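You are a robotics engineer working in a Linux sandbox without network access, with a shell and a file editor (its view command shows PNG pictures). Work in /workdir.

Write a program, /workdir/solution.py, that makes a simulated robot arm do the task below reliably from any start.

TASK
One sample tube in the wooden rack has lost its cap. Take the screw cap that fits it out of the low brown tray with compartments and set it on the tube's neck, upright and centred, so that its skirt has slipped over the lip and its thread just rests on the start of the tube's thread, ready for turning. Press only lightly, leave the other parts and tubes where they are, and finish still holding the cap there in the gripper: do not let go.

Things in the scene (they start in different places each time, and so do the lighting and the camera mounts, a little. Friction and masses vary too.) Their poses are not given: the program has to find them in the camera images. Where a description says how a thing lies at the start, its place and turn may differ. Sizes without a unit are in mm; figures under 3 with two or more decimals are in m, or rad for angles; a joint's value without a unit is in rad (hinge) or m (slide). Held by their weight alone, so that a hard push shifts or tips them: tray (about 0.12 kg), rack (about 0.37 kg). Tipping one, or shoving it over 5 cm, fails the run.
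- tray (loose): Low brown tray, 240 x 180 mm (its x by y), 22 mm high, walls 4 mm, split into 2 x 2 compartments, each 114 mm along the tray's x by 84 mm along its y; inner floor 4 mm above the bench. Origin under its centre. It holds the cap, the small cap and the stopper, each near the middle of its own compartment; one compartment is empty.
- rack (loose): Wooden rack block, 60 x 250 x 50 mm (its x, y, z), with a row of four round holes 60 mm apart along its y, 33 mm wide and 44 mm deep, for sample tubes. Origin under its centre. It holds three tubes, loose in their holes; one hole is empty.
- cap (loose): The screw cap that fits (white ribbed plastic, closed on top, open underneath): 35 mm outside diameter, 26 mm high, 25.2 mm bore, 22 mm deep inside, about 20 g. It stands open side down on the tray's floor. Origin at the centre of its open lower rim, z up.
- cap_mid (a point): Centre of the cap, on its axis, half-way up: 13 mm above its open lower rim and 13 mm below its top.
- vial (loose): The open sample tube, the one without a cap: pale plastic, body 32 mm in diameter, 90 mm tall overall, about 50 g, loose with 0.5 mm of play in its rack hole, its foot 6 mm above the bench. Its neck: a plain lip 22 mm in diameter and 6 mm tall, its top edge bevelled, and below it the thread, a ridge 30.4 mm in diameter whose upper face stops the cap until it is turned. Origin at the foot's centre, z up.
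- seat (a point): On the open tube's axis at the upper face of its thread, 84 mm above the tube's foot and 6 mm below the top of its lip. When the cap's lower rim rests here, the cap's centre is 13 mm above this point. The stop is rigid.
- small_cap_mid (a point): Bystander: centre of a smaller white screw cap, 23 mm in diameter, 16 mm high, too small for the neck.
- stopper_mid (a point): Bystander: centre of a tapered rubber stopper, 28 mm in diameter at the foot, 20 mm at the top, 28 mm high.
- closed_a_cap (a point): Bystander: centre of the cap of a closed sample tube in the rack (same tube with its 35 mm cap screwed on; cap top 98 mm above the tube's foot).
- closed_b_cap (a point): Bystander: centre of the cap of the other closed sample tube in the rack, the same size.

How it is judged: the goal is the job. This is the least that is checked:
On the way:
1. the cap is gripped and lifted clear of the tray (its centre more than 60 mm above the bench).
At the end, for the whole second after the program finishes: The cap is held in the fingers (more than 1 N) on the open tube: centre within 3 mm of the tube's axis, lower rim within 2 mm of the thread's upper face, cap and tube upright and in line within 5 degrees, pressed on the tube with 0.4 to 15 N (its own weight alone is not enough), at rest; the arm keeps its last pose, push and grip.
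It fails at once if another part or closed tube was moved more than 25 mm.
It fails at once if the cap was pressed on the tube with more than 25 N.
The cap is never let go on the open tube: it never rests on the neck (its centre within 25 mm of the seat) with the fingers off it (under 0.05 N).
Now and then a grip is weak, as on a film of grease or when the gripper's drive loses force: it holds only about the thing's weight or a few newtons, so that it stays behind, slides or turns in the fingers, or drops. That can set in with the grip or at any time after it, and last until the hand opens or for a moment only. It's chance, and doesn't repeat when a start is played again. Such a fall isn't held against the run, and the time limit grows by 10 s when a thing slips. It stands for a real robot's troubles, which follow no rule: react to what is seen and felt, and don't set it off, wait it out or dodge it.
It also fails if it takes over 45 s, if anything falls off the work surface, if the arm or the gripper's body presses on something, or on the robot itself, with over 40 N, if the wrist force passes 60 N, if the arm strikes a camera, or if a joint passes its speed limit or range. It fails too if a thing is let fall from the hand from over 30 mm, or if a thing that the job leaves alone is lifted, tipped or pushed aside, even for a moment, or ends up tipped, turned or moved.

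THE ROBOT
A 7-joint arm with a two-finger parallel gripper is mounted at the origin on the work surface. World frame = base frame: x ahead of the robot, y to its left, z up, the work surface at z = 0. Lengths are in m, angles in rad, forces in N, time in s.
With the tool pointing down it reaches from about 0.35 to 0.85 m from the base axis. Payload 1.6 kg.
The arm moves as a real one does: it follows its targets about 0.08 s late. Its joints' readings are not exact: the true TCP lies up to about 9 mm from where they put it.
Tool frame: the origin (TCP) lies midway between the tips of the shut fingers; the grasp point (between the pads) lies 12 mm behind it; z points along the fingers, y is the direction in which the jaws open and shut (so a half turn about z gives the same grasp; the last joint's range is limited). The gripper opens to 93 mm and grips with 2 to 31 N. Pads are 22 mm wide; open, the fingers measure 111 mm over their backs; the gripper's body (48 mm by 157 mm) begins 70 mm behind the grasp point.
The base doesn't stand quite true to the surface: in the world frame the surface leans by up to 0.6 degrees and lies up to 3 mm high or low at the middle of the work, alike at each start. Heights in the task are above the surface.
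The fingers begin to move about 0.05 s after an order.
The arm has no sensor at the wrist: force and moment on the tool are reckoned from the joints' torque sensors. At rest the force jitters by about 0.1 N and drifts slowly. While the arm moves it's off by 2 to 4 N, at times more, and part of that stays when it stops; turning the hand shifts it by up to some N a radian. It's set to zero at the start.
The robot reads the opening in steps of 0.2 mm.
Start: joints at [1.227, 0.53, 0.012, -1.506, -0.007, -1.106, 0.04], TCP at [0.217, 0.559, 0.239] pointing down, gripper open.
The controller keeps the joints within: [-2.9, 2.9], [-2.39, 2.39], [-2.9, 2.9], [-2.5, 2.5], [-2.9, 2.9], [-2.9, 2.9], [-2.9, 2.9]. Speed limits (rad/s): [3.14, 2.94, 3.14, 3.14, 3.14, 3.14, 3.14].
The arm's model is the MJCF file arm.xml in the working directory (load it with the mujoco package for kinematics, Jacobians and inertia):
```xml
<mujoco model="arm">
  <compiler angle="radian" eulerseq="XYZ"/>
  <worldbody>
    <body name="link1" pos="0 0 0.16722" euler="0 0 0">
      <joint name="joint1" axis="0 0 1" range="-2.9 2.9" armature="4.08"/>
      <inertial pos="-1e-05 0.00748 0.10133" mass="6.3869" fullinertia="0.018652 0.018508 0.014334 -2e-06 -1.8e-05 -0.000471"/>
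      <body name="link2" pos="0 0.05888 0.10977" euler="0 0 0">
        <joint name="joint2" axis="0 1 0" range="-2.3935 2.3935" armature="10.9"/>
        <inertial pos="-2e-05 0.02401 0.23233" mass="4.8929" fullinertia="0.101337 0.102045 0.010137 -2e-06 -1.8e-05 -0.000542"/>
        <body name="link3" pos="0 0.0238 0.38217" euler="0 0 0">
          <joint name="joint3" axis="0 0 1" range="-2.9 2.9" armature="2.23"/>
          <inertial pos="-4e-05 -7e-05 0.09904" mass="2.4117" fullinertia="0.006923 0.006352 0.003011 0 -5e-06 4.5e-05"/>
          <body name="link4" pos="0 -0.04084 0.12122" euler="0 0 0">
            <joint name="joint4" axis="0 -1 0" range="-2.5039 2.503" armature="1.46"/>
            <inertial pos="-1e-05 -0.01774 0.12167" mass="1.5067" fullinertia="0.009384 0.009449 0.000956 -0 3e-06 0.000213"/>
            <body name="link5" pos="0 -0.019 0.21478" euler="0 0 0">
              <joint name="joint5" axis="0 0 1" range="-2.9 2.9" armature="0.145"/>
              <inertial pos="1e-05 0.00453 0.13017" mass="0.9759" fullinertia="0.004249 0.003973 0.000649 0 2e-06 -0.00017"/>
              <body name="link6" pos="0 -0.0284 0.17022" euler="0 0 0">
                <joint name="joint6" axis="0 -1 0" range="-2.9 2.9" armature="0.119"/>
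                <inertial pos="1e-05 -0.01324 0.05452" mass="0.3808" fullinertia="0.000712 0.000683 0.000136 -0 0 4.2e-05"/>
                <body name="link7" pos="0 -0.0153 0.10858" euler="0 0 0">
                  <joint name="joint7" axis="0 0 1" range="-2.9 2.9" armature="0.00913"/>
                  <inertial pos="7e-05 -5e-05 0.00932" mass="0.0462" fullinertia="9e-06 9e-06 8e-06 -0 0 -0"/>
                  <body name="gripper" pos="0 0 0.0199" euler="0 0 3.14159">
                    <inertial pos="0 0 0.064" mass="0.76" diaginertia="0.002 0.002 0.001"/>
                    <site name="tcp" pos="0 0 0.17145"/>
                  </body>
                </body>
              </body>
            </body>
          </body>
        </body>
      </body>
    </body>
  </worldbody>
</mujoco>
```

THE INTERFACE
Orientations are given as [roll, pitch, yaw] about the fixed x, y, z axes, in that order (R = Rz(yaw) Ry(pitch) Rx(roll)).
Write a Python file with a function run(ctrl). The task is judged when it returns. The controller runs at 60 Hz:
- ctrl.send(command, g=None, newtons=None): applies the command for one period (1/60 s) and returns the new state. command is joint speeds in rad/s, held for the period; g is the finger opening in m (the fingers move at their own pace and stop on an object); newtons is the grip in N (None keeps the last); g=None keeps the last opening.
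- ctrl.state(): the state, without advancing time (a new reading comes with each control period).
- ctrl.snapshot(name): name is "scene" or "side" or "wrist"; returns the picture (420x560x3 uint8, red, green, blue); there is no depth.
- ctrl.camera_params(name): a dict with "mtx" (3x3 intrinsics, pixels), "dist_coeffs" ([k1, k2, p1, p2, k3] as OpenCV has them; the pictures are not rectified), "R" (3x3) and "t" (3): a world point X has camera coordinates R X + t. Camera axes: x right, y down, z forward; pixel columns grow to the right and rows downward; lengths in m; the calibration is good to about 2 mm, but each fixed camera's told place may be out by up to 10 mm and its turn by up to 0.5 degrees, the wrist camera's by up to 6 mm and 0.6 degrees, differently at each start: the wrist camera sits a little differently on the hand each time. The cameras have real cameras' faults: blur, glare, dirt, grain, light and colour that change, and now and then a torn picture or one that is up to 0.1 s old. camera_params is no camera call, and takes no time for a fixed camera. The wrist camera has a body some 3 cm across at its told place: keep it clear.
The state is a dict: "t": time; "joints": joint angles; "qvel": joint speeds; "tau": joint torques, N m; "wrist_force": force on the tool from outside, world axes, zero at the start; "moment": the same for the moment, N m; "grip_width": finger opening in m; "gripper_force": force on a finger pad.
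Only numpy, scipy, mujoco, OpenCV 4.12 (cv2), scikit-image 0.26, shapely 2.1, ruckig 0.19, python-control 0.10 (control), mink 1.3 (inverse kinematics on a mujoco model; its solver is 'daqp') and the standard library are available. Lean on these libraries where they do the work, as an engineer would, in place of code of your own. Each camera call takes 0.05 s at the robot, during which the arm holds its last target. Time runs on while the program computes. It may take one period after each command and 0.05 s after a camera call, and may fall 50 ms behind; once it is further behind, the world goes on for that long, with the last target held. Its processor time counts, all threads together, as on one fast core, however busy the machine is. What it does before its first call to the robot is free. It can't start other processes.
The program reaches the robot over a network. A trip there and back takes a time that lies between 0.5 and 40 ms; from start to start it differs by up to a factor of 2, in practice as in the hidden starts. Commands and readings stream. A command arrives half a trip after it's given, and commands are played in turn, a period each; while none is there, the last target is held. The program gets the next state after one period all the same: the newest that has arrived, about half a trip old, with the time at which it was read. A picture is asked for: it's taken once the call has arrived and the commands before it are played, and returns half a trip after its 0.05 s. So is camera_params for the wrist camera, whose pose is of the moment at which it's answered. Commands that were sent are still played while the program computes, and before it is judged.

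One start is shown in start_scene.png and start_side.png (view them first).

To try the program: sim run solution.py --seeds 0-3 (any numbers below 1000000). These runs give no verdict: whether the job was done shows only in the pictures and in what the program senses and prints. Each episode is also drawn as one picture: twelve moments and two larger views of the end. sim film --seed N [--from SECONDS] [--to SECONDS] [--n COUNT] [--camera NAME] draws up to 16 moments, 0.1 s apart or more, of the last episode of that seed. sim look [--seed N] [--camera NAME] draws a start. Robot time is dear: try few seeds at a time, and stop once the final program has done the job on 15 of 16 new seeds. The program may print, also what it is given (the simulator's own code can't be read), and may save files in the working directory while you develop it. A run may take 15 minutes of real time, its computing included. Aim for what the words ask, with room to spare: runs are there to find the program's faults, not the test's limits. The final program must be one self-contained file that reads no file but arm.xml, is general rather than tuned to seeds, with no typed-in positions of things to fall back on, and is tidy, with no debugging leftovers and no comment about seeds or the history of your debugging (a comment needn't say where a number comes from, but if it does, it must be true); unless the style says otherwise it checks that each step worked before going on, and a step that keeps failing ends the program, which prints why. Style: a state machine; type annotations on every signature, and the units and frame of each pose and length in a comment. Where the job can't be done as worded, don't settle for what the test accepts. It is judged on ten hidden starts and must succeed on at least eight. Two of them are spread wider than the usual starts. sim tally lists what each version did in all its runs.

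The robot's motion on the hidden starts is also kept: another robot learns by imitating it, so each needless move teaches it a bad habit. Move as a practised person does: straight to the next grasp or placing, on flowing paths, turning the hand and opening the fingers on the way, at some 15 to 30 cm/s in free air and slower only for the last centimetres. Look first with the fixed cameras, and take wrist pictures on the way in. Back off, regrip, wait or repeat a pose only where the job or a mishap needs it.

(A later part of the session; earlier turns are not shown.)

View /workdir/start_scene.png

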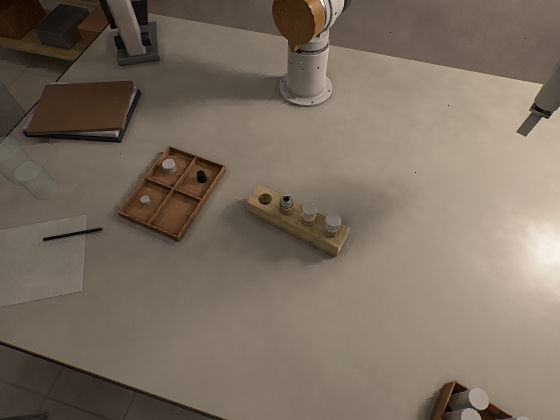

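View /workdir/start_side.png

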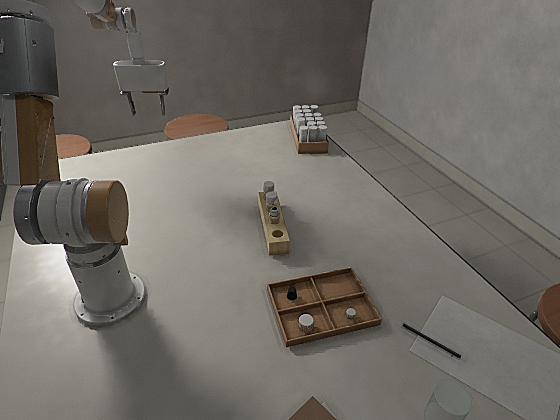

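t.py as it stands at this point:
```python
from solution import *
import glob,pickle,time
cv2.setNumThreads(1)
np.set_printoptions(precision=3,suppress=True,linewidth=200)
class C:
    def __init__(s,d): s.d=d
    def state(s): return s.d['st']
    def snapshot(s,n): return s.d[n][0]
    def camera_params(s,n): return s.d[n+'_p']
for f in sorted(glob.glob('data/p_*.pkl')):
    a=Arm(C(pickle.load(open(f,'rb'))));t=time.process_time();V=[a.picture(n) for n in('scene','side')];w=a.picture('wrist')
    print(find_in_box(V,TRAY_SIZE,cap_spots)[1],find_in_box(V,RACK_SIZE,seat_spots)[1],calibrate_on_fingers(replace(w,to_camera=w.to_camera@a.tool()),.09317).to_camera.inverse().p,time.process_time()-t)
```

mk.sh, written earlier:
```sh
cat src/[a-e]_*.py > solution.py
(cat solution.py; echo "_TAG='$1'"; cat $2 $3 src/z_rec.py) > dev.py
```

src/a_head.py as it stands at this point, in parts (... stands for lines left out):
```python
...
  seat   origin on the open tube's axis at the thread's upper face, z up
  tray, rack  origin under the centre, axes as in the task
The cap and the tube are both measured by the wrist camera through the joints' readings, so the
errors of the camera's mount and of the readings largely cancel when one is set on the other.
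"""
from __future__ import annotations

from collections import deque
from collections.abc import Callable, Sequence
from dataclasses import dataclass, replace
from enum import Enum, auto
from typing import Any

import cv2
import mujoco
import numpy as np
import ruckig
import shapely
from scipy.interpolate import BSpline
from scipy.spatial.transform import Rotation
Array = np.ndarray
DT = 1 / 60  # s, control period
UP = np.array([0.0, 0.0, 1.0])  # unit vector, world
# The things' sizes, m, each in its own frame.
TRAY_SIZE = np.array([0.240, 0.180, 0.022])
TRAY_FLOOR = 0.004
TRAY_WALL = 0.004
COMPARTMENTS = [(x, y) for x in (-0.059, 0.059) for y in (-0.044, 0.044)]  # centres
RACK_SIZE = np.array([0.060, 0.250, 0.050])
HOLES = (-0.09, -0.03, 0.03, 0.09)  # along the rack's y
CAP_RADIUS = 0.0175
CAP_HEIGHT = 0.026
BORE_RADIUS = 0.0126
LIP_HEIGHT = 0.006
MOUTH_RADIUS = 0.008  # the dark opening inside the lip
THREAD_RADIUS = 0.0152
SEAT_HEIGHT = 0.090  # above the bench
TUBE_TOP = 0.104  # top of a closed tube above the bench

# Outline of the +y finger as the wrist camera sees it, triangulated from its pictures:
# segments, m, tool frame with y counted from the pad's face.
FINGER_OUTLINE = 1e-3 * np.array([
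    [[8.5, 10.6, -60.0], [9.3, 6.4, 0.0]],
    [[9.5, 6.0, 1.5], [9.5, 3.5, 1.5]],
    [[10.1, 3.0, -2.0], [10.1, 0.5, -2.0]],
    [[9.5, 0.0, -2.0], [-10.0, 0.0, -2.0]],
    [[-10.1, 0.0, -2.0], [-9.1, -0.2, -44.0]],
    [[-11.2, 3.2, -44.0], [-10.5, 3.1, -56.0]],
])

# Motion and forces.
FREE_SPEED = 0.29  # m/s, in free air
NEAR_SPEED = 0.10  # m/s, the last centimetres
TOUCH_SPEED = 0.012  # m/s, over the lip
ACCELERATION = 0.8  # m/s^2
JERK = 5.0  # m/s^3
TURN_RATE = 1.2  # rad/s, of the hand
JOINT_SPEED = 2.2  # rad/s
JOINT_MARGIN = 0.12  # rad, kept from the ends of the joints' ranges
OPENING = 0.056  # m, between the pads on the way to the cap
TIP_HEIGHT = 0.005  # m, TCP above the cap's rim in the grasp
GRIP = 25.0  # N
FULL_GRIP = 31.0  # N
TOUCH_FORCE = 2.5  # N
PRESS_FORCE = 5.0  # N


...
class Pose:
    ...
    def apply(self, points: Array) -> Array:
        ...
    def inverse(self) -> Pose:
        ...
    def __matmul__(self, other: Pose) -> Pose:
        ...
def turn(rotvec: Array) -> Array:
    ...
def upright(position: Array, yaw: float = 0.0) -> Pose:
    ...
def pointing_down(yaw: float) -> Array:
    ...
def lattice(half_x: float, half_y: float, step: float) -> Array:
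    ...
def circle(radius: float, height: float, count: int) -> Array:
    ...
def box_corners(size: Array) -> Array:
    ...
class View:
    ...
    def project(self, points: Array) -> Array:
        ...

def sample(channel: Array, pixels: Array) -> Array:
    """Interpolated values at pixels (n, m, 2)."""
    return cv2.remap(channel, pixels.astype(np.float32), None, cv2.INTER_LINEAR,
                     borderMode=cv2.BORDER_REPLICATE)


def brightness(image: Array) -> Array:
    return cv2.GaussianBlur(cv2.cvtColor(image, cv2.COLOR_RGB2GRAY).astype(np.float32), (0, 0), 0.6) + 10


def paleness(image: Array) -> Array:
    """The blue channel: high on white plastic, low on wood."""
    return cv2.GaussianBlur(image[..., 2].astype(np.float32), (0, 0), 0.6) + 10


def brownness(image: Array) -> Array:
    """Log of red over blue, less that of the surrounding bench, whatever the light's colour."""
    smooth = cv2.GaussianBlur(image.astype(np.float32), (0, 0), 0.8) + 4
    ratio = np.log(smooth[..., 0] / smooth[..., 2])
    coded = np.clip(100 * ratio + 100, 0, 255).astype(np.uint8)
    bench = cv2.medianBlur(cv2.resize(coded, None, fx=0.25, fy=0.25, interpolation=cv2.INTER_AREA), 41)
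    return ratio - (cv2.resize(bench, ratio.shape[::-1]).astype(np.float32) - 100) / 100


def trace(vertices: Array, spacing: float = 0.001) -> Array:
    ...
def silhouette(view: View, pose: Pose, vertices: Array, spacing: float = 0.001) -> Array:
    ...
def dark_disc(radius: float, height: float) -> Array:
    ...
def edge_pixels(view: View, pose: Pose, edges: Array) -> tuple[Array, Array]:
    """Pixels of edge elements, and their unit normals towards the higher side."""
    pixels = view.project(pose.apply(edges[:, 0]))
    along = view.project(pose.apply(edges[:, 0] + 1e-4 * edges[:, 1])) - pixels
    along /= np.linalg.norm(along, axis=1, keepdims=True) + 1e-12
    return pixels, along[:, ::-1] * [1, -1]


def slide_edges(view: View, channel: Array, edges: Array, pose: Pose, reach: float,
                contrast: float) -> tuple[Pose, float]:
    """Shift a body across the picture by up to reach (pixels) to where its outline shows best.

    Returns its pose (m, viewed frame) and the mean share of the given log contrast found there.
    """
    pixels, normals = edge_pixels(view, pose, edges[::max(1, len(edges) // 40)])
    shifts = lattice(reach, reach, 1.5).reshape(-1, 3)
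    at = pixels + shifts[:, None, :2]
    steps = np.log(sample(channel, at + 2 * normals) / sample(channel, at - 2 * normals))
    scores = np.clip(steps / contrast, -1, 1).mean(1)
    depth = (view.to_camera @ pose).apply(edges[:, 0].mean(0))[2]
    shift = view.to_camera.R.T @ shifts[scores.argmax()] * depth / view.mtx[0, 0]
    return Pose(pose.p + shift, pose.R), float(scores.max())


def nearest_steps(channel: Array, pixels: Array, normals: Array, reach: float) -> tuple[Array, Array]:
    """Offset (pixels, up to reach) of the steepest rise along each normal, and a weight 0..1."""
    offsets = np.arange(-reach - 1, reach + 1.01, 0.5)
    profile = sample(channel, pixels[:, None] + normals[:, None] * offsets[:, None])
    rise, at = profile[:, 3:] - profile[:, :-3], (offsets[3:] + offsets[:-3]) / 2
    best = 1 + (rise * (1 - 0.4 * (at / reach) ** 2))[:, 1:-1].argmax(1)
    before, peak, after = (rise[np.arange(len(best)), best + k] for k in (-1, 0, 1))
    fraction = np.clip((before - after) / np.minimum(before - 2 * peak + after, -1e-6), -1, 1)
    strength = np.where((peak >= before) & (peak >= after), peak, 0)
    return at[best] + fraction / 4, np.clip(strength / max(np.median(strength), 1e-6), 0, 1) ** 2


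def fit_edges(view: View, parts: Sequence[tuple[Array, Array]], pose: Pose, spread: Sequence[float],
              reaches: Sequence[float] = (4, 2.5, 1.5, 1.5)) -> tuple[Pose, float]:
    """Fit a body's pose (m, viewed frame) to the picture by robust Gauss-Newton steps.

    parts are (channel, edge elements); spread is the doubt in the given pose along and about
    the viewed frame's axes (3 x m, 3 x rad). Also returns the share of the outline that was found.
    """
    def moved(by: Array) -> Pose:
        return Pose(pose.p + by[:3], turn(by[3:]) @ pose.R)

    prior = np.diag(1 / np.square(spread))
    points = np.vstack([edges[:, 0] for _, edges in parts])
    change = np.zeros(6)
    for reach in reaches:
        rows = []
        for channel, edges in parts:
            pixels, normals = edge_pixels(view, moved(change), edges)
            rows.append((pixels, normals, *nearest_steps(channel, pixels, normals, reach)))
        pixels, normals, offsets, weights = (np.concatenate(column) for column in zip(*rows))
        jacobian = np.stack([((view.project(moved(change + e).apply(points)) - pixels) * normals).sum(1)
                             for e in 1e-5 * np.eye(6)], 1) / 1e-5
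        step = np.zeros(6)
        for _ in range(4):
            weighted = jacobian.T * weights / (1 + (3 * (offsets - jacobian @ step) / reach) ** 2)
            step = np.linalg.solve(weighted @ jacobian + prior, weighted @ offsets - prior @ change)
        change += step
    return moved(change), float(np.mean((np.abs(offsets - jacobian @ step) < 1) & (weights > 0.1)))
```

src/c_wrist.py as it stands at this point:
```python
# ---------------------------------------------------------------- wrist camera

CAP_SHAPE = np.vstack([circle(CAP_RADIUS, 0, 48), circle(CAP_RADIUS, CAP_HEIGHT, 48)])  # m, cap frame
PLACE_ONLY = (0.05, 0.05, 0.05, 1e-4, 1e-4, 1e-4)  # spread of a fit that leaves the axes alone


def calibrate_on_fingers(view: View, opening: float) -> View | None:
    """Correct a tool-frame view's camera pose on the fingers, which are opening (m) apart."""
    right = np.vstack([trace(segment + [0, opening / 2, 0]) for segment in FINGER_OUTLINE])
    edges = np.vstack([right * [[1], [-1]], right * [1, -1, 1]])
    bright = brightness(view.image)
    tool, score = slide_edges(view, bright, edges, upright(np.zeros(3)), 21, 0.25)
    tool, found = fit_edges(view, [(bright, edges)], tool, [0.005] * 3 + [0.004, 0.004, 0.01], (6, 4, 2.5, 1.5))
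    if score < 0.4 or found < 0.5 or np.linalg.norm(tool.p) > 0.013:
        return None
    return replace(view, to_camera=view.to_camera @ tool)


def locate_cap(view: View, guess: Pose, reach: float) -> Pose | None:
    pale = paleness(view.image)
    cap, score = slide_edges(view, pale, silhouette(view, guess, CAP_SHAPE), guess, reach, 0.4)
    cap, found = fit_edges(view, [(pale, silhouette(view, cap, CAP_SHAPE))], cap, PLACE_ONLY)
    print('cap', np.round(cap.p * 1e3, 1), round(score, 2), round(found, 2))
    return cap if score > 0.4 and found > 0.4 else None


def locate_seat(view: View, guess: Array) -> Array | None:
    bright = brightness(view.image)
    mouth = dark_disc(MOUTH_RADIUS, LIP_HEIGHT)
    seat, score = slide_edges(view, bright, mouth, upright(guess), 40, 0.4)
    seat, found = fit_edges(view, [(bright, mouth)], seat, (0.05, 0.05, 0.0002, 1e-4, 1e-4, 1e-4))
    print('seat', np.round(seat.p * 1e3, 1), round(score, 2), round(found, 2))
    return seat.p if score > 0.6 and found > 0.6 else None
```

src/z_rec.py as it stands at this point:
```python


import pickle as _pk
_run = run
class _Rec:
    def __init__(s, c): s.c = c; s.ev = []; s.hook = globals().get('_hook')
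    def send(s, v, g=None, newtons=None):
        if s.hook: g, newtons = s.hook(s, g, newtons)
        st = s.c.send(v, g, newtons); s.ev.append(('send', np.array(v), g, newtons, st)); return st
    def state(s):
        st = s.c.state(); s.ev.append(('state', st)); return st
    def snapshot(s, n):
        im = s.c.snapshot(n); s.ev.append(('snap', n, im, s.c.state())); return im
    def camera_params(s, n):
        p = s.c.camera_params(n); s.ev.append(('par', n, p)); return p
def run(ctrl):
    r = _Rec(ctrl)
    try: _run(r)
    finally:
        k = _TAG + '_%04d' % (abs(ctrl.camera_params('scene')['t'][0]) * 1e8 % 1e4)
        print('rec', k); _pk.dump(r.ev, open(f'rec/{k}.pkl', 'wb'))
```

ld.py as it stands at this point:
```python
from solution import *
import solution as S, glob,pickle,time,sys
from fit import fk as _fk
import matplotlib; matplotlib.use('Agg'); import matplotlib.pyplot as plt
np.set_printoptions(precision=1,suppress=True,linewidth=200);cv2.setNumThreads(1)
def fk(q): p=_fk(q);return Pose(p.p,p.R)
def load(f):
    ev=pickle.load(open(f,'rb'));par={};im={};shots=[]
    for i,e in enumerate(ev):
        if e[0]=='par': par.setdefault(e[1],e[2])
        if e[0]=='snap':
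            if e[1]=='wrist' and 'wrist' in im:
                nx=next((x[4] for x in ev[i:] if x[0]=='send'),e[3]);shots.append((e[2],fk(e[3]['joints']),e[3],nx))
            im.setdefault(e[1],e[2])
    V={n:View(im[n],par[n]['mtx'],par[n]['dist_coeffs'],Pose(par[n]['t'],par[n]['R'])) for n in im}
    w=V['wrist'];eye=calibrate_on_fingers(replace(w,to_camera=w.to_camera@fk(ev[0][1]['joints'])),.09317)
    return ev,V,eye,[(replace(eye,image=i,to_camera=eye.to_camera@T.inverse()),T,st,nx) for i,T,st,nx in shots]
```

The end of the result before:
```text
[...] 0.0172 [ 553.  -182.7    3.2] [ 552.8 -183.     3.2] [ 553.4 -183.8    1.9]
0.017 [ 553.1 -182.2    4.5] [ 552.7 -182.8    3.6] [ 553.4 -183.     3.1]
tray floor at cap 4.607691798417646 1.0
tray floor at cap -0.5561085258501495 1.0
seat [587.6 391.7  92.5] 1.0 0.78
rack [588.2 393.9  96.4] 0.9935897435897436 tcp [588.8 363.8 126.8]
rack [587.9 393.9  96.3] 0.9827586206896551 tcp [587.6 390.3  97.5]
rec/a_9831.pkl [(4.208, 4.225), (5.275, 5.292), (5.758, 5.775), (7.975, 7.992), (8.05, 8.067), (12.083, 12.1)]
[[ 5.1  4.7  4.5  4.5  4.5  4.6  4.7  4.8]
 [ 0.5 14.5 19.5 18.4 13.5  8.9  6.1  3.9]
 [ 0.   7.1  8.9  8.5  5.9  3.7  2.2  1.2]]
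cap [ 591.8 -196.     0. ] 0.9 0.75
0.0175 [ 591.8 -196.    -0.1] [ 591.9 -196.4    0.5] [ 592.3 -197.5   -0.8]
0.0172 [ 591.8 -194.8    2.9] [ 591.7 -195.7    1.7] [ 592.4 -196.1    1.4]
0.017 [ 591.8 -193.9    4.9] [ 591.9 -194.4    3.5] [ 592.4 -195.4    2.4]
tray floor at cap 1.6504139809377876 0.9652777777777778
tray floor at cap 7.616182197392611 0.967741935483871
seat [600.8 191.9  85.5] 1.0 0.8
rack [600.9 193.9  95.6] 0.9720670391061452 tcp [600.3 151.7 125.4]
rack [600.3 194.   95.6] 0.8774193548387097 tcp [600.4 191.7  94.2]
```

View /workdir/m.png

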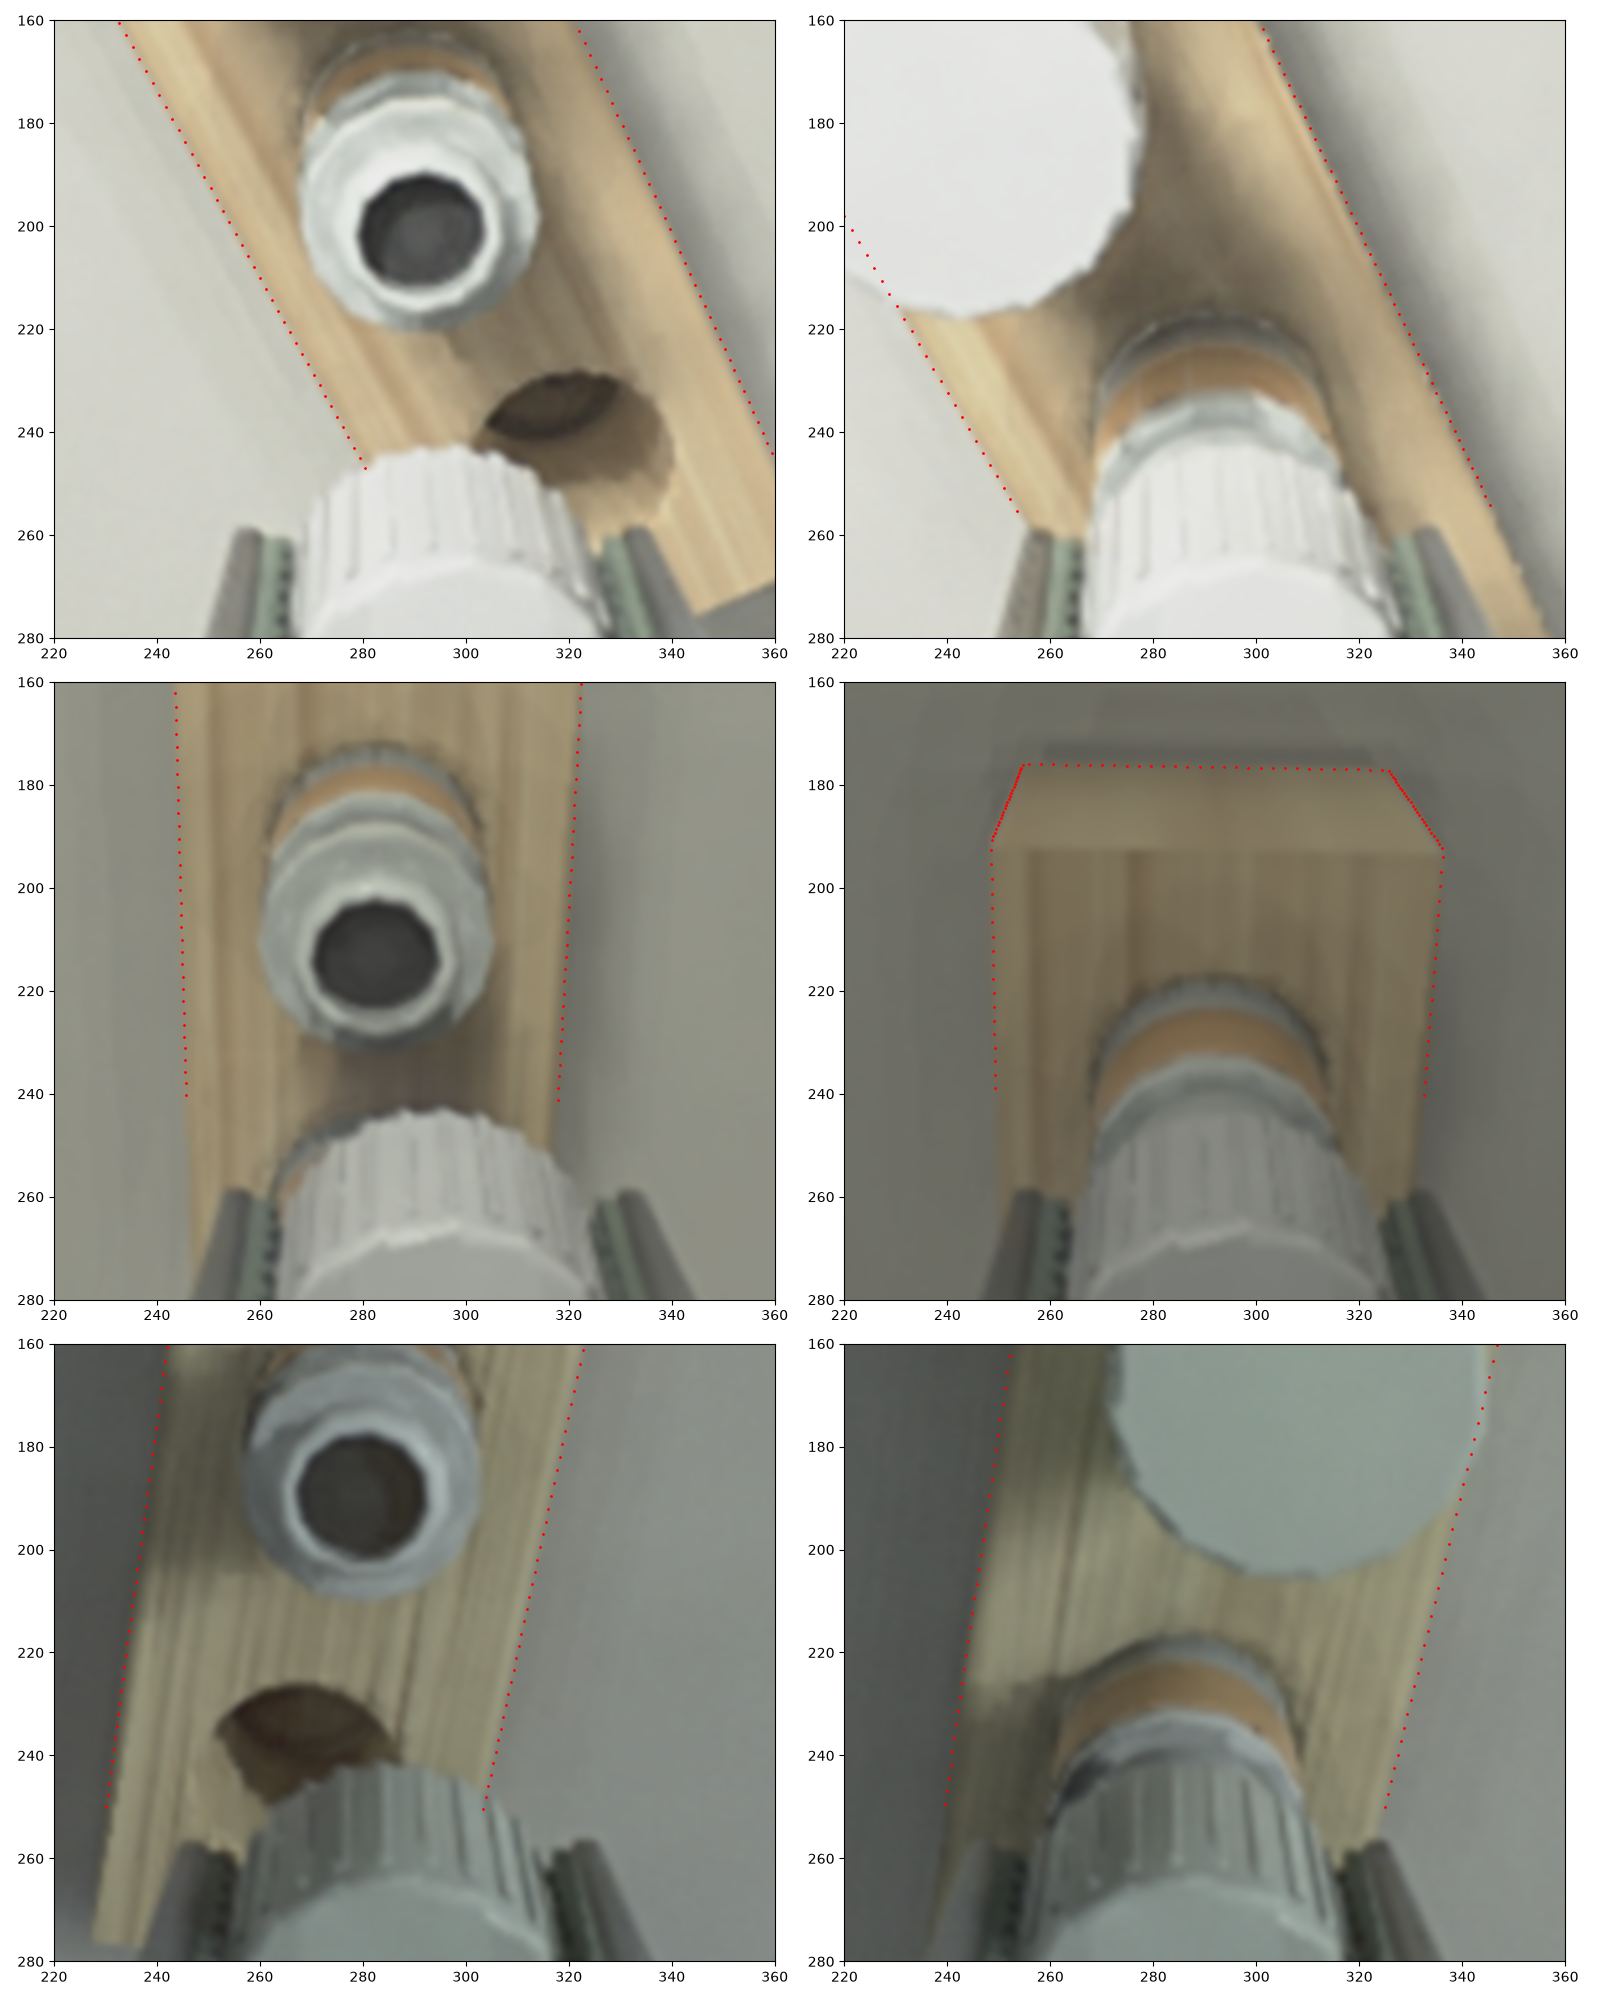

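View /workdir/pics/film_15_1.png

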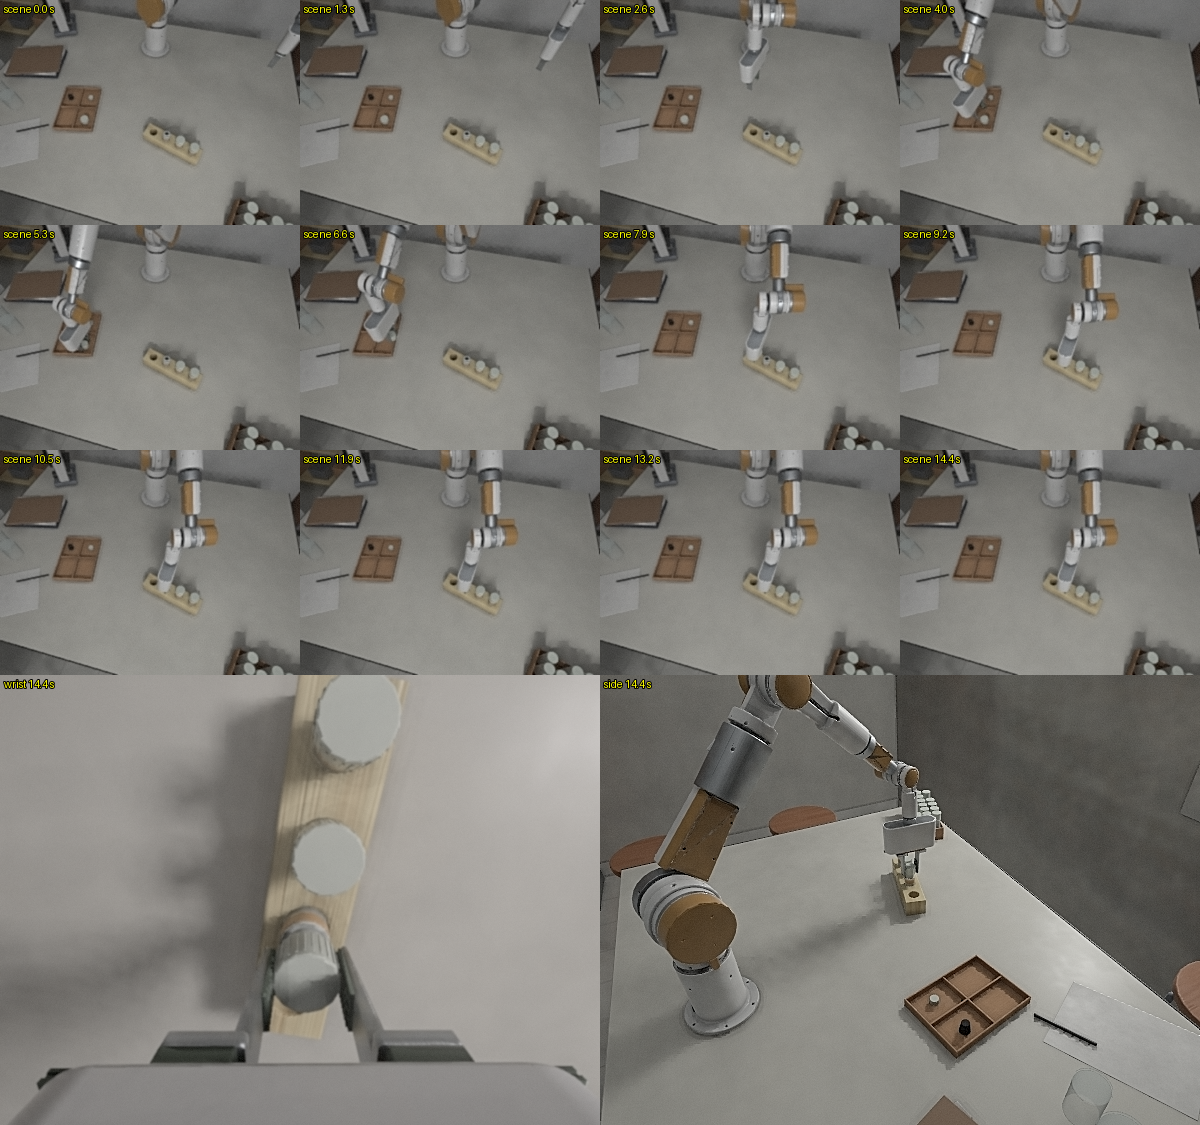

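```bash
cd /workdir; python - <<'E'
s=open('src/a_head.py').read()
a=s.index('def slide_edges');b=s.index('def nearest_steps')
s=s[:a]+'''def rise(high: Array, low: Array) -> Array:
    """Step between samples: signed for one channel, its size alone for colour."""
    step = high - low
    return step if step.ndim == 2 else np.sqrt(np.mean(step * step, axis=-1))


def search_edges(view: View, channel: Array, edges: Array, pose: Pose, shifts: Array,
                 contrast: float) -> tuple[Pose, float]:
    """Move a body by that one of the shifts (m, viewed frame) at which its outline shows best.

    Returns its pose (m, viewed frame) and the mean share of the given log contrast found there.
    """
    edges, shifts = edges[::max(1, len(edges) // 40)], shifts.reshape(-1, 3)
    across = 1.5 * edge_pixels(view, pose, edges)[1]
    at = view.project(pose.apply(edges[:, 0]) + shifts[:, None])
    steps = rise(np.log(sample(channel, at + across)), np.log(sample(channel, at - across)))
    scores = np.tanh(steps / contrast).mean(1)
    return Pose(pose.p + shifts[scores.argmax()], pose.R), float(scores.max())


'''+s[b:]
s=s.replace('''    rise, at = profile[:, 3:] - profile[:, :-3], (offsets[3:] + offsets[:-3]) / 2
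    best = 1 + (rise * (1''','''    steps, at = rise(profile[:, 3:], profile[:, :-3]), (offsets[3:] + offsets[:-3]) / 2
    best = 1 + (steps * (1''').replace("(rise[np.arange","(steps[np.arange")
s=s.replace('''def brightness(image: Array) -> Array:
    return cv2.GaussianBlur(cv2.cvtColor(image, cv2.COLOR_RGB2GRAY).astype(np.float32), (0, 0), 0.6) + 10
''','''def smoothed(image: Array) -> Array:
    """The picture without its grain, and kept away from zero."""
    return cv2.GaussianBlur(image.astype(np.float32), (0, 0), 0.6) + 10


def brightness(image: Array) -> Array:
    return smoothed(cv2.cvtColor(image, cv2.COLOR_RGB2GRAY))
''').replace("return cv2.GaussianBlur(image[..., 2].astype(np.float32), (0, 0), 0.6) + 10","return smoothed(image[..., 2])")
s=s.replace('''def brownness(image: Array) -> Array:
    """Log of red over blue, less that of the surrounding bench, whatever the light's colour."""
    smooth = cv2.GaussianBlur(image.astype(np.float32), (0, 0), 0.8) + 4
    ratio = np.log(smooth[..., 0] / smooth[..., 2])
''','''def warmth(image: Array) -> Array:
    """Log of red over blue: high on wood, in light and shadow alike."""
    smooth = cv2.GaussianBlur(image.astype(np.float32), (0, 0), 0.8) + 4
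    return np.log(smooth[..., 0] / smooth[..., 2])


def brownness(image: Array) -> Array:
    """Warmth less that of the surrounding bench, which takes out the light's colour."""
    ratio = warmth(image)
''')
s=s.replace("CAP_RADIUS = 0.0175\n","CAP_RADIUS = 0.0175\nCAP_SEEN_RADIUS = 0.0170  # mean of the ribbed outline\n").replace("THREAD_RADIUS = 0.0152\n","")
a=s.index('TOUCH_SPEED =');b=s.index('ACCELERATION =')
s=s[:a]+"LIP_SPEED = 0.011  # m/s, while the skirt passes the top of the lip\nTOUCH_SPEED = 0.005  # m/s, onto the thread\n"+s[b:]
s=s.replace("TIP_HEIGHT = 0.005","TIP_HEIGHT = 0.007")
open('src/a_head.py','w').write(s)
E
cat > src/c_wrist.py <<'E'
# ---------------------------------------------------------------- wrist camera

CAP_SHAPE = np.vstack([circle(CAP_SEEN_RADIUS, z, 48) for z in (0, CAP_HEIGHT)])  # m, cap frame
NO_TURN = (1e-4, 1e-4, 1e-4)  # rad, spread of a fit that leaves the axes alone


def locate_fingers(view: View, opening: float) -> Pose | None:
    """Where a tool-frame view shows the tool (m), going by the fingers, opening (m) apart."""
    finger = np.vstack([trace(segment + [0, opening / 2, 0]) for segment in FINGER_OUTLINE])
    edges = np.vstack([finger * [[1], [-1]], finger * [1, -1, 1]])
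    bright = brightness(view.image)
    tool, score = search_edges(view, bright, edges, upright(np.zeros(3)), lattice(0.012, 0.01, 0.001), 0.15)
    tool, found = fit_edges(view, bright, edges, tool, (0.005, 0.005, 0.005, 0.004, 0.004, 0.01), (6, 4, 2.5, 1.5))
    return tool if score > 0.25 and found > 0.5 and np.linalg.norm(tool.p) < 0.013 else None


def locate_cap(view: View, guess: Pose, doubt: float) -> Pose | None:
    """Pose (m, world) of the cap standing in the tray, within doubt (m) of the guess."""
    pale = paleness(view.image)
    cap, score = search_edges(view, pale, silhouette(view, guess, CAP_SHAPE), guess,
                              lattice(doubt, doubt, 0.0015), 0.25)
    cap, found = fit_edges(view, pale, silhouette(view, cap, CAP_SHAPE), cap, (doubt,) * 3 + NO_TURN)
    return cap if score > 0.35 and found > 0.5 and abs(cap.p[2] - guess.p[2]) < 0.02 else None


def locate_held_cap(view: View, held: Pose) -> Pose | None:
    """Pose (m, tool) of the cap in the fingers, given where it was: it may have slid along them."""
    colour = smoothed(view.image)
    top = circle(CAP_SEEN_RADIUS - 0.0005, CAP_HEIGHT, 48)
    edges = np.vstack([silhouette(view, held, CAP_SHAPE), trace(top)])
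    edges = edges[np.abs(held.apply(edges[:, 0])[:, 1]) < 0.014]  # clear of the pads
    cap, score = search_edges(view, colour, edges, held, lattice(0.018, 0, 0.0005)[..., ::-1], 0.08)
    cap, found = fit_edges(view, colour, edges, cap, (0.0002, 0.0002, 0.003) + NO_TURN, (2, 1.5))
    return cap if score > 0.3 and found > 0.4 else None


def locate_seat(view: View, guess: Pose, hole: float) -> Pose | None:
    """Pose (m, world) of the seat, with the rack's axes; hole is its place along the rack's y (m).

    The mouth gives the bearing from the camera, and the much larger rack the distance.
    """
    bright, mouth = brightness(view.image), dark_disc(MOUTH_RADIUS, LIP_HEIGHT)
    seat, score = search_edges(view, bright, mouth, guess, lattice(0.028, 0.028, 0.001), 0.3)
    in_rack = upright([0, hole, SEAT_HEIGHT])
    outline = silhouette(view, seat, box_corners(RACK_SIZE) - in_rack.p, 0.002)
    outline = outline[unhidden(view, seat.apply(outline[:, 0]))]
    if score < 0.55 or len(outline) < 20:
        return None
    level, rack_found = fit_edges(view, warmth(view.image), outline, seat,
                                  (0.003, 0.003, 0.02, 0.003, 0.003, 0.05), (8, 5, 3, 2))
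    eye = view.to_camera.inverse().p
    seat = Pose(eye + (seat.p - eye) * (level.p - eye)[2] / (seat.p - eye)[2], seat.R)
    seat, found = fit_edges(view, bright, mouth, seat, (0.01, 0.01, 1e-4) + NO_TURN)
    return seat if min(found, rack_found) > 0.55 and abs(seat.p[2] - guess.p[2]) < 0.02 else None


def unhidden(view: View, points: Array) -> Array:
    """Which points (m, viewed frame) lie in the part of a wrist picture above the hand and the cap."""
    pixels = view.project(points)
    return np.all((pixels > 8) & (pixels < [view.image.shape[1] - 8, 235]), axis=-1)


E
python - <<'E'
s=open('/workdir/src/a_head.py').read()
s=s.replace("def fit_edges(view: View, parts: Sequence[tuple[Array, Array]], pose","def fit_edges(view: View, channel: Array, edges: Array, pose")
s=s.replace('''    parts are (channel, edge elements); spread is the doubt in the given pose along and about
    the viewed frame's axes (3 x m, 3 x rad). Also returns the share of the outline that was found.''','''    spread is the doubt in the given pose along and about the viewed frame's axes (3 x m, 3 x rad);
    reaches (pixels) bound each step's search. Also returns the share of the outline that was found.''')
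s=s.replace('''    points = np.vstack([edges[:, 0] for _, edges in parts])
''','').replace('''        rows = []
        for channel, edges in parts:
            pixels, normals = edge_pixels(view, moved(change), edges)
            rows.append((pixels, normals, *nearest_steps(channel, pixels, normals, reach)))
        pixels, normals, offsets, weights = (np.concatenate(column) for column in zip(*rows))
''','''        pixels, normals = edge_pixels(view, moved(change), edges)
        offsets, weights = nearest_steps(channel, pixels, normals, reach)
''').replace("moved(change + e).apply(points)","moved(change + e).apply(edges[:, 0])")
s=s.replace("from collections import deque","from collections import Counter, deque")
open('/workdir/src/a_head.py','w').write(s)
E
cat > src/e_task.py <<'E'
# ---------------------------------------------------------------- the job

class State(Enum):
    SURVEY = auto()
    APPROACH = auto()
    GRASP = auto()
    CARRY = auto()
    AIM = auto()
    LOWER = auto()
    PRESS = auto()
    CHECK = auto()
    DONE = auto()
    # Only after a mishap:
    BACK_OFF = auto()
    PUT_DOWN = auto()
    FIND_CAP = auto()


class StepFailed(Exception):
    """A step did not work; the job goes on from the given state."""

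    def __init__(self, reason: str, resume: State) -> None:
        super().__init__(reason)
        self.resume = resume


def footprint(pose: Pose, x: float, y: float, half_x: float, half_y: float) -> shapely.Polygon:
    """Plan view (m, world) of a rectangle centred at x, y in a frame (m)."""
    corners = [[x + i * half_x, y + j * half_y, 0] for i, j in ((-1, -1), (1, -1), (1, 1), (-1, 1))]
    return shapely.Polygon(pose.apply(corners)[:, :2])


class Job:
    """The state machine: each state is the method of its name and returns the next state."""

    eye: View  # the wrist camera, viewing the tool frame
    tray: Pose  # m, world
    rack: Pose  # m, world
    seat: Pose  # m, world, with the rack's axes
    hole: float  # m, the open tube's place along the rack's y
    cap: Pose  # m, world, where the cap last stood
    home: Array  # m, world, the cap's place in the tray
    held: Pose  # m, tool, the cap in the fingers
    free_lift: float  # N, reading of the upward force with the cap in the air

    def __init__(self, ctrl: Any) -> None:
        self.arm = Arm(ctrl)
        self.failures: Counter[State] = Counter()

    def run(self) -> None:
        state = State.SURVEY
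        while state is not State.DONE:
            try:
                state = getattr(self, state.name.lower())()
            except StepFailed as failure:
                self.failures[state] += 1
                print(f"{self.arm.state['t']:.1f} s, {state.name}: {failure}")
                if self.failures[state] >= 4:
                    print(f"Giving up: {state.name} keeps failing.")
                    return
                state = failure.resume

    # ---- sensing and planning shared by the states

    def measure(self, locate: Callable[[View], Pose | None], tolerance: float,
                expected: Pose | None = None) -> Pose | None:
        """Take wrist pictures until one agrees within tolerance (m) with another or with expected.

        This weeds out torn and old pictures. locate is given tool-frame views.
        """
        seen = [expected] if expected else []
        for _ in range(5):
            image = self.arm.ctrl.snapshot("wrist")
            self.arm.state = self.arm.ctrl.state()
            if pose := locate(replace(self.eye, image=image)):
                if any(np.linalg.norm(pose.p - other.p) < tolerance for other in seen):
                    return pose
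                seen.append(pose)
        return None

    def in_world(self, view: View) -> View:
        """A tool-frame view just taken, as a view of the world frame."""
        return replace(view, to_camera=view.to_camera @ self.arm.tool().inverse())

    def cap_lost(self) -> bool:
        return self.arm.state["grip_width"] < 2 * CAP_RADIUS - 0.005

    def grip_weak(self) -> bool:
        return self.arm.state["gripper_force"] < GRIP / 3

    def rim_offset(self) -> Array:
        """From the seat to the centre of the held cap's rim (m, world)."""
        return self.arm.tool().apply(self.held.p) - self.seat.p

    def tcp_for(self, rim: Array) -> Array:
        """TCP position that brings the held cap's rim to a point (both m, world)."""
        return rim - self.arm.target.R @ self.held.p

    def viewpoint(self) -> Array:
        """TCP position (m, world) just short of the tube, from which the cap hides none of its neck."""
        return self.tcp_for(self.seat.p + 0.036 * UP - 0.028 * self.arm.target.R[:, 0])

    def arc(self, goal: Array, lift: float, drop: float) -> list[Array]:
        """Control points (m, world) of the lowest arc to the goal that clears the tubes.

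        It sets off upwards by about lift and comes in from about drop above the goal (m).
        """
        start = self.arm.target.p
        to_rack = self.rack.inverse()
        for height in np.arange(0.0, 0.26, 0.01):
            via = [start + lift * UP] if lift else []
            for share in (0.2, 0.8):
                point = (1 - share) * (start + lift * UP) + share * (goal + drop * UP)
                via.append(np.r_[point[:2], max(point[2], height)])
            via += [goal + drop / 2 * UP, goal] if drop else [goal]
            path = to_rack.apply(curve([start, *via]))
            over_rack = np.all(np.abs(path[:, :2]) < RACK_SIZE[:2] / 2 + 0.045, axis=1)
            safe = min([TUBE_TOP + 0.035, *path[[0, -1]][over_rack[[0, -1]], 2]])
            if np.all(path[over_rack, 2] > safe - 0.001):
                break
        return via

    def grasp_axes(self) -> Array:
        """Tool axes (world) with the least turn that keep the open hand clear of walls and tubes."""
        half_x, half_y = (TRAY_SIZE[:2] - TRAY_WALL) / 2
        tubes = footprint(self.rack, 0, 0, CAP_RADIUS, HOLES[-1] + CAP_RADIUS)
        low = shapely.union_all([footprint(self.tray, k * half_x, 0, TRAY_WALL / 2, half_y) for k in (-1, 0, 1)]
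                                + [footprint(self.tray, 0, k * half_y, half_x, TRAY_WALL / 2) for k in (-1, 0, 1)]
                                + [footprint(self.rack, 0, 0, *RACK_SIZE[:2] / 2)])
        now = np.arctan2(self.arm.target.R[1, 0], self.arm.target.R[0, 0])

        def cost(yaw: float) -> float:
            hand = upright(self.cap.p, yaw)
            fingers, body = footprint(hand, 0, 0, 0.011, OPENING / 2 + 0.009), footprint(hand, 0, 0, 0.024, 0.079)
            return abs(yaw - now) - 300 * min(fingers.distance(low), body.distance(tubes), 0.012)

        bearing = np.arctan2(self.cap.p[1], self.cap.p[0])
        return pointing_down(min(bearing + np.linspace(-2.65, 2.65, 107), key=cost))  # the last joint's range

    # ---- states

    def survey(self) -> State:
        """Find the cap and the open tube with the fixed cameras; calibrate the wrist camera."""
        arm = self.arm
        views = [arm.picture("scene"), arm.picture("side")]
        if self.failures[State.SURVEY] % 2:
            views.reverse()
        in_tray, in_rack = find_in_box(views, TRAY_SIZE, cap_spots), find_in_box(views, RACK_SIZE, seat_spots)
        if not in_tray or not in_rack:
            raise StepFailed("no open tube seen in a rack" if in_tray else "no cap seen in a tray", State.SURVEY)
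        (self.tray, self.home), (self.rack, seat) = in_tray, in_rack
        self.cap, self.seat = upright(self.home), Pose(seat, self.rack.R)
        self.hole = min(HOLES, key=lambda y: abs(y - self.rack.inverse().apply(seat)[1]))

        told = arm.picture("wrist")
        self.eye = replace(told, to_camera=told.to_camera @ arm.tool())
        opening = arm.state["grip_width"]
        fingers = self.measure(lambda view: locate_fingers(view, opening), 0.001, locate_fingers(self.eye, opening))
        if not fingers:
            raise StepFailed("the wrist camera does not show the fingers", State.SURVEY)
        self.eye = replace(self.eye, to_camera=self.eye.to_camera @ fingers)
        return State.APPROACH

    def approach(self) -> State:
        """Swing in above the cap and place it exactly with the wrist camera."""
        arm = self.arm
        arm.opening = OPENING
        arm.move(self.arc(self.cap.p + 0.06 * UP, 0.0, 0.05), FREE_SPEED, self.grasp_axes())
        arm.hold(0.05)
        cap = self.measure(lambda view: locate_cap(self.in_world(view), self.cap, 0.028), 0.002)
        if not cap:
            raise StepFailed("the cap is not under the hand", State.FIND_CAP)
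        self.cap = cap
        return State.GRASP

    def grasp(self) -> State:
        """Lower the fingers round the cap, close them, and see how it sits in them."""
        arm = self.arm
        goal, free = self.cap.p + TIP_HEIGHT * UP, arm.lift(0.1)
        above = (arm.target.p - goal) * UP
        if not arm.move([goal + 0.75 * above, goal + 0.5 * above, goal], NEAR_SPEED,
                        stop_if=lambda: arm.lift(0.03) - free > 8):
            raise StepFailed("the fingers met something on the way down", State.FIND_CAP)
        arm.hold(0.05)
        arm.opening, arm.grip = 0.0, GRIP
        for _ in range(40):
            arm.hold(DT)
            if self.cap_lost() or not self.grip_weak():
                break
        arm.hold(0.05)
        if abs(arm.state["grip_width"] - 2 * CAP_RADIUS) > 0.004:
            raise StepFailed("the fingers did not close on the cap", State.FIND_CAP)
        if self.grip_weak():
            arm.opening = OPENING
            arm.hold(0.3)
            raise StepFailed("the grip is weak", State.GRASP)
        cap = self.measure(lambda view: locate_cap(self.in_world(view), self.cap, 0.003), 0.004, self.cap)
        if not cap:
            raise StepFailed("the cap does not show between the fingers", State.FIND_CAP)
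        self.cap, self.held = cap, arm.tool().inverse() @ cap
        return State.CARRY

    def carry(self) -> State:
        """Lift the cap out and bring it to just short of the open tube."""
        if not self.arm.move(self.arc(self.viewpoint(), 0.07, 0.0), FREE_SPEED, stop_if=self.cap_lost):
            raise StepFailed("the cap slipped out of the fingers", State.FIND_CAP)
        return State.AIM

    def aim(self) -> State:
        """Place the seat exactly with the wrist camera, and see that the cap has not slid."""
        self.arm.hold(0.1)
        views: list[View] = []

        def locate(view: View) -> Pose | None:
            views.append(view)
            return locate_seat(self.in_world(view), self.seat, self.hole)

        seat = self.measure(locate, 0.0012)
        if self.cap_lost():
            raise StepFailed("the cap slipped out of the fingers", State.FIND_CAP)
        if not seat:
            raise StepFailed("the open tube's mouth is not in sight", State.AIM)
        self.seat = seat
        held = locate_held_cap(views[-1], self.held)
        if not held or np.linalg.norm(held.p - self.held.p) > 0.0025:
            held = self.measure(lambda view: locate_held_cap(view, self.held), 0.0025, self.held)
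        if self.grip_weak() or not held or np.linalg.norm(held.p - self.held.p) > 0.0025:
            self.held = held or self.held
            raise StepFailed("the cap is not firm in the fingers", State.PUT_DOWN)
        return State.LOWER

    def lower(self) -> State:
        """Curve in over the neck and feel the way down until the cap touches."""
        arm = self.arm
        goal, free = self.tcp_for(self.seat.p), arm.lift(0.1)
        if not arm.move([goal + 0.03 * UP, goal + 0.02 * UP, goal + 0.0105 * UP], NEAR_SPEED, end_speed=LIP_SPEED,
                        stop_if=lambda: self.cap_lost() or arm.lift(0.03) - free > 7):
            raise StepFailed("the way to the neck was cut short", State.BACK_OFF)
        self.free_lift = arm.lift(0.6)
        for tick in range(300):
            offset = self.rim_offset()
            if self.cap_lost() or offset[2] < -0.004:
                break
            if arm.lift(0.03) - self.free_lift > TOUCH_FORCE:
                return State.PRESS
            centring = -4.0 * offset[:2] * (tick > 5)  # once the arm has caught up with its target
            arm.drift(np.r_[centring, -np.interp(offset[2], [0.003, 0.005], [TOUCH_SPEED, LIP_SPEED])])
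        raise StepFailed("no firm stop where the thread should be", State.BACK_OFF)

    def press(self) -> State:
        """Bring the push to a light, steady force."""
        arm, steady = self.arm, 0
        for _ in range(240):
            excess = arm.lift(0.05) - self.free_lift - PRESS_FORCE
            steady = steady + 1 if -1.0 < excess < 3.0 else 0
            if steady * DT > 0.3:
                return State.CHECK
            if self.cap_lost() or self.rim_offset()[2] < -0.005:
                break
            arm.drift(UP * (0.0 if steady else np.clip(0.001 * excess, -TOUCH_SPEED, TOUCH_SPEED)))
        raise StepFailed("the push does not hold steady", State.BACK_OFF)

    def check(self) -> State:
        """See that the cap is down on the thread, not on top of the lip, and still held and pressed."""
        held = self.measure(lambda view: locate_held_cap(view, self.held), 0.0025, self.held)
        if held and np.linalg.norm(held.p - self.held.p) > 0.0025:
            self.held = held
        self.arm.hold(0.05)
        offset, push = self.rim_offset(), self.arm.lift(0.05) - self.free_lift
        report = (f"rim {1e3 * offset[2]:+.1f} mm from the thread and {1e3 * np.hypot(*offset[:2]):.1f} mm off "
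                  f"the axis, pressed with {push:.1f} N, gripped with {self.arm.state['gripper_force']:.0f} N")
        if abs(offset[2]) > LIP_HEIGHT / 2 or self.grip_weak():
            raise StepFailed(f"not seated: {report}", State.BACK_OFF)
        if push < TOUCH_FORCE:
            raise StepFailed(f"the push faded: {report}", State.PRESS)
        print(f"The cap is on the tube: {report}.")
        return State.DONE

    def back_off(self) -> State:
        """Lift the cap straight off the neck and return to the viewpoint."""
        start, goal = self.arm.target.p, self.viewpoint()
        self.arm.move([start + 0.6 * (goal - start) * UP, start + (goal - start) * UP, goal], NEAR_SPEED)
        return State.AIM

    def put_down(self) -> State:
        return State.DONE

    def find_cap(self) -> State:
        arm = self.arm
        arm.opening = OPENING
        arm.move([np.r_[arm.target.p[:2], 0.16]], FREE_SPEED)
        arm.hold(.3)
        for n in ('wrist', 'scene', 'side'): arm.picture(n)
        return State.DONE


def run(ctrl: Any) -> None:
    cv2.setNumThreads(1)
    Job(ctrl).run()
E
cat > src/y_trace.py <<'E'

np.set_printoptions(precision=1, suppress=True, linewidth=200)
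_sc = []
def _w(name, top):
    f = globals()[name]
    def g(*a, **k):
        if top: _sc.clear()
        r = f(*a, **k)
        if top: print('  ', name[7:], r.p * 1e3 if r else None, ' '.join('%.2f' % x for x in _sc[-4:]))
        else: _sc.append(r[1])
        return r
    globals()[name] = g
for _n in ('search_edges', 'fit_edges'): _w(_n, False)
for _n in ('locate_cap', 'locate_held_cap', 'locate_seat'): _w(_n, True)
E
python - <<'E'
s=open('/workdir/src/z_rec.py').read()
s=s.replace("    try: _run(r)\n","""    try:
        _run(r); t = ctrl.state()['t']
        F = [r.send(np.zeros(7))['wrist_force'][2] for _ in range(80)]; r.snapshot('wrist')
        print('   end %.1f s; Fz after' % t, np.array(F[::10]))
""")
open('/workdir/src/z_rec.py','w').write(s)
s=open('/workdir/ld.py').read()
s=s.replace("eye=calibrate_on_fingers(replace(w,to_camera=w.to_camera@fk(ev[0][1]['joints'])),.09317)","eye=replace(w,to_camera=w.to_camera@fk(ev[0][1]['joints']));eye=replace(eye,to_camera=eye.to_camera@locate_fingers(eye,.09317))")
open('/workdir/ld.py','w').write(s)
E
sh mk.sh b src/y_trace.py; cat > t.py <<'E'
from ld import *
import dev as D
for f in sorted(glob.glob('rec/a_*')):
    ev,V,eye,sh=load(f);fx=[V['scene'],V['side']];print(f)
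    tray,c0=find_in_box(fx,TRAY_SIZE,cap_spots);rack,s0=find_in_box(fx,RACK_SIZE,seat_spots);t=time.process_time()
    c=D.locate_cap(sh[0][0],upright(c0),.028);c=D.locate_cap(sh[2][0],c,.003);h=sh[2][1].inverse()@c;print(h.p*1e3,time.process_time()-t);t=time.process_time()
    s=D.locate_seat(sh[3][0],Pose(s0,rack.R),min(HOLES,key=lambda h:abs(h-rack.inverse().apply(s0)[1])));print(time.process_time()-t)
    for i in(2,3,5): D.locate_held_cap(replace(eye,image=sh[i][0].image),h)
    print((sh[5][1].apply(h.p)-s.p)*1e3)
E
python t.py
```

```text
rec/a_5397.pkl
   cap [ 470.9 -132.2    7. ] 0.90 0.79
   cap [ 471.8 -133.3    4.2] 0.58 0.59
[ 1.1 -0.1  3.8] 0.012318555000000009
   seat [534.5 304.   95.4] 0.97 1.00 0.62
0.019217676999999878
   held_cap [ 1.1 -0.1  3.5] 0.79 0.63
   held_cap [ 1.1 -0.2  4.8] 0.79 0.48
   held_cap [ 1.1 -0.1  4. ] 0.83 0.57
[-0.2 -0.8 -0.5]
rec/a_6652.pkl
   cap [ 553.1 -182.1    4.5] 0.91 0.68
   cap [ 553.5 -182.9    3.2] 0.80 0.65
[ 1.3 -0.3  2.8] 0.013312554999999726
   seat [587.9 392.8  96.3] 0.99 0.99 0.64
0.01804912699999983
   held_cap [ 1.3 -0.2  2.3] 0.96 0.74
   held_cap [ 1.3 -0.2  2.5] 0.91 0.68
   held_cap [ 1.3 -0.2  2.4] 0.88 0.59
[-0.3 -1.2 -1.7]
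rec/a_9831.pkl
   cap [ 591.8 -193.9    5. ] 0.88 0.73
   cap None 0.62 0.48
Traceback (most recent call last):
  File "/workdir/t.py", line 6, in <module>
    c=D.locate_cap(sh[0][0],upright(c0),.028);c=D.locate_cap(sh[2][0],c,.003);h=sh[2][1].inverse()@c;print(h.p*1e3,time.process_time()-t);t=time.process_time()
                                                                                ~~~~~~~~~~~~~~~~~~^~
  File "/workdir/solution.py", line 96, in __matmul__
    return Pose(self.apply(other.p), self.R @ other.R)
                           ^^^^^^^
AttributeError: 'NoneType' object has no attribute 'p'
```

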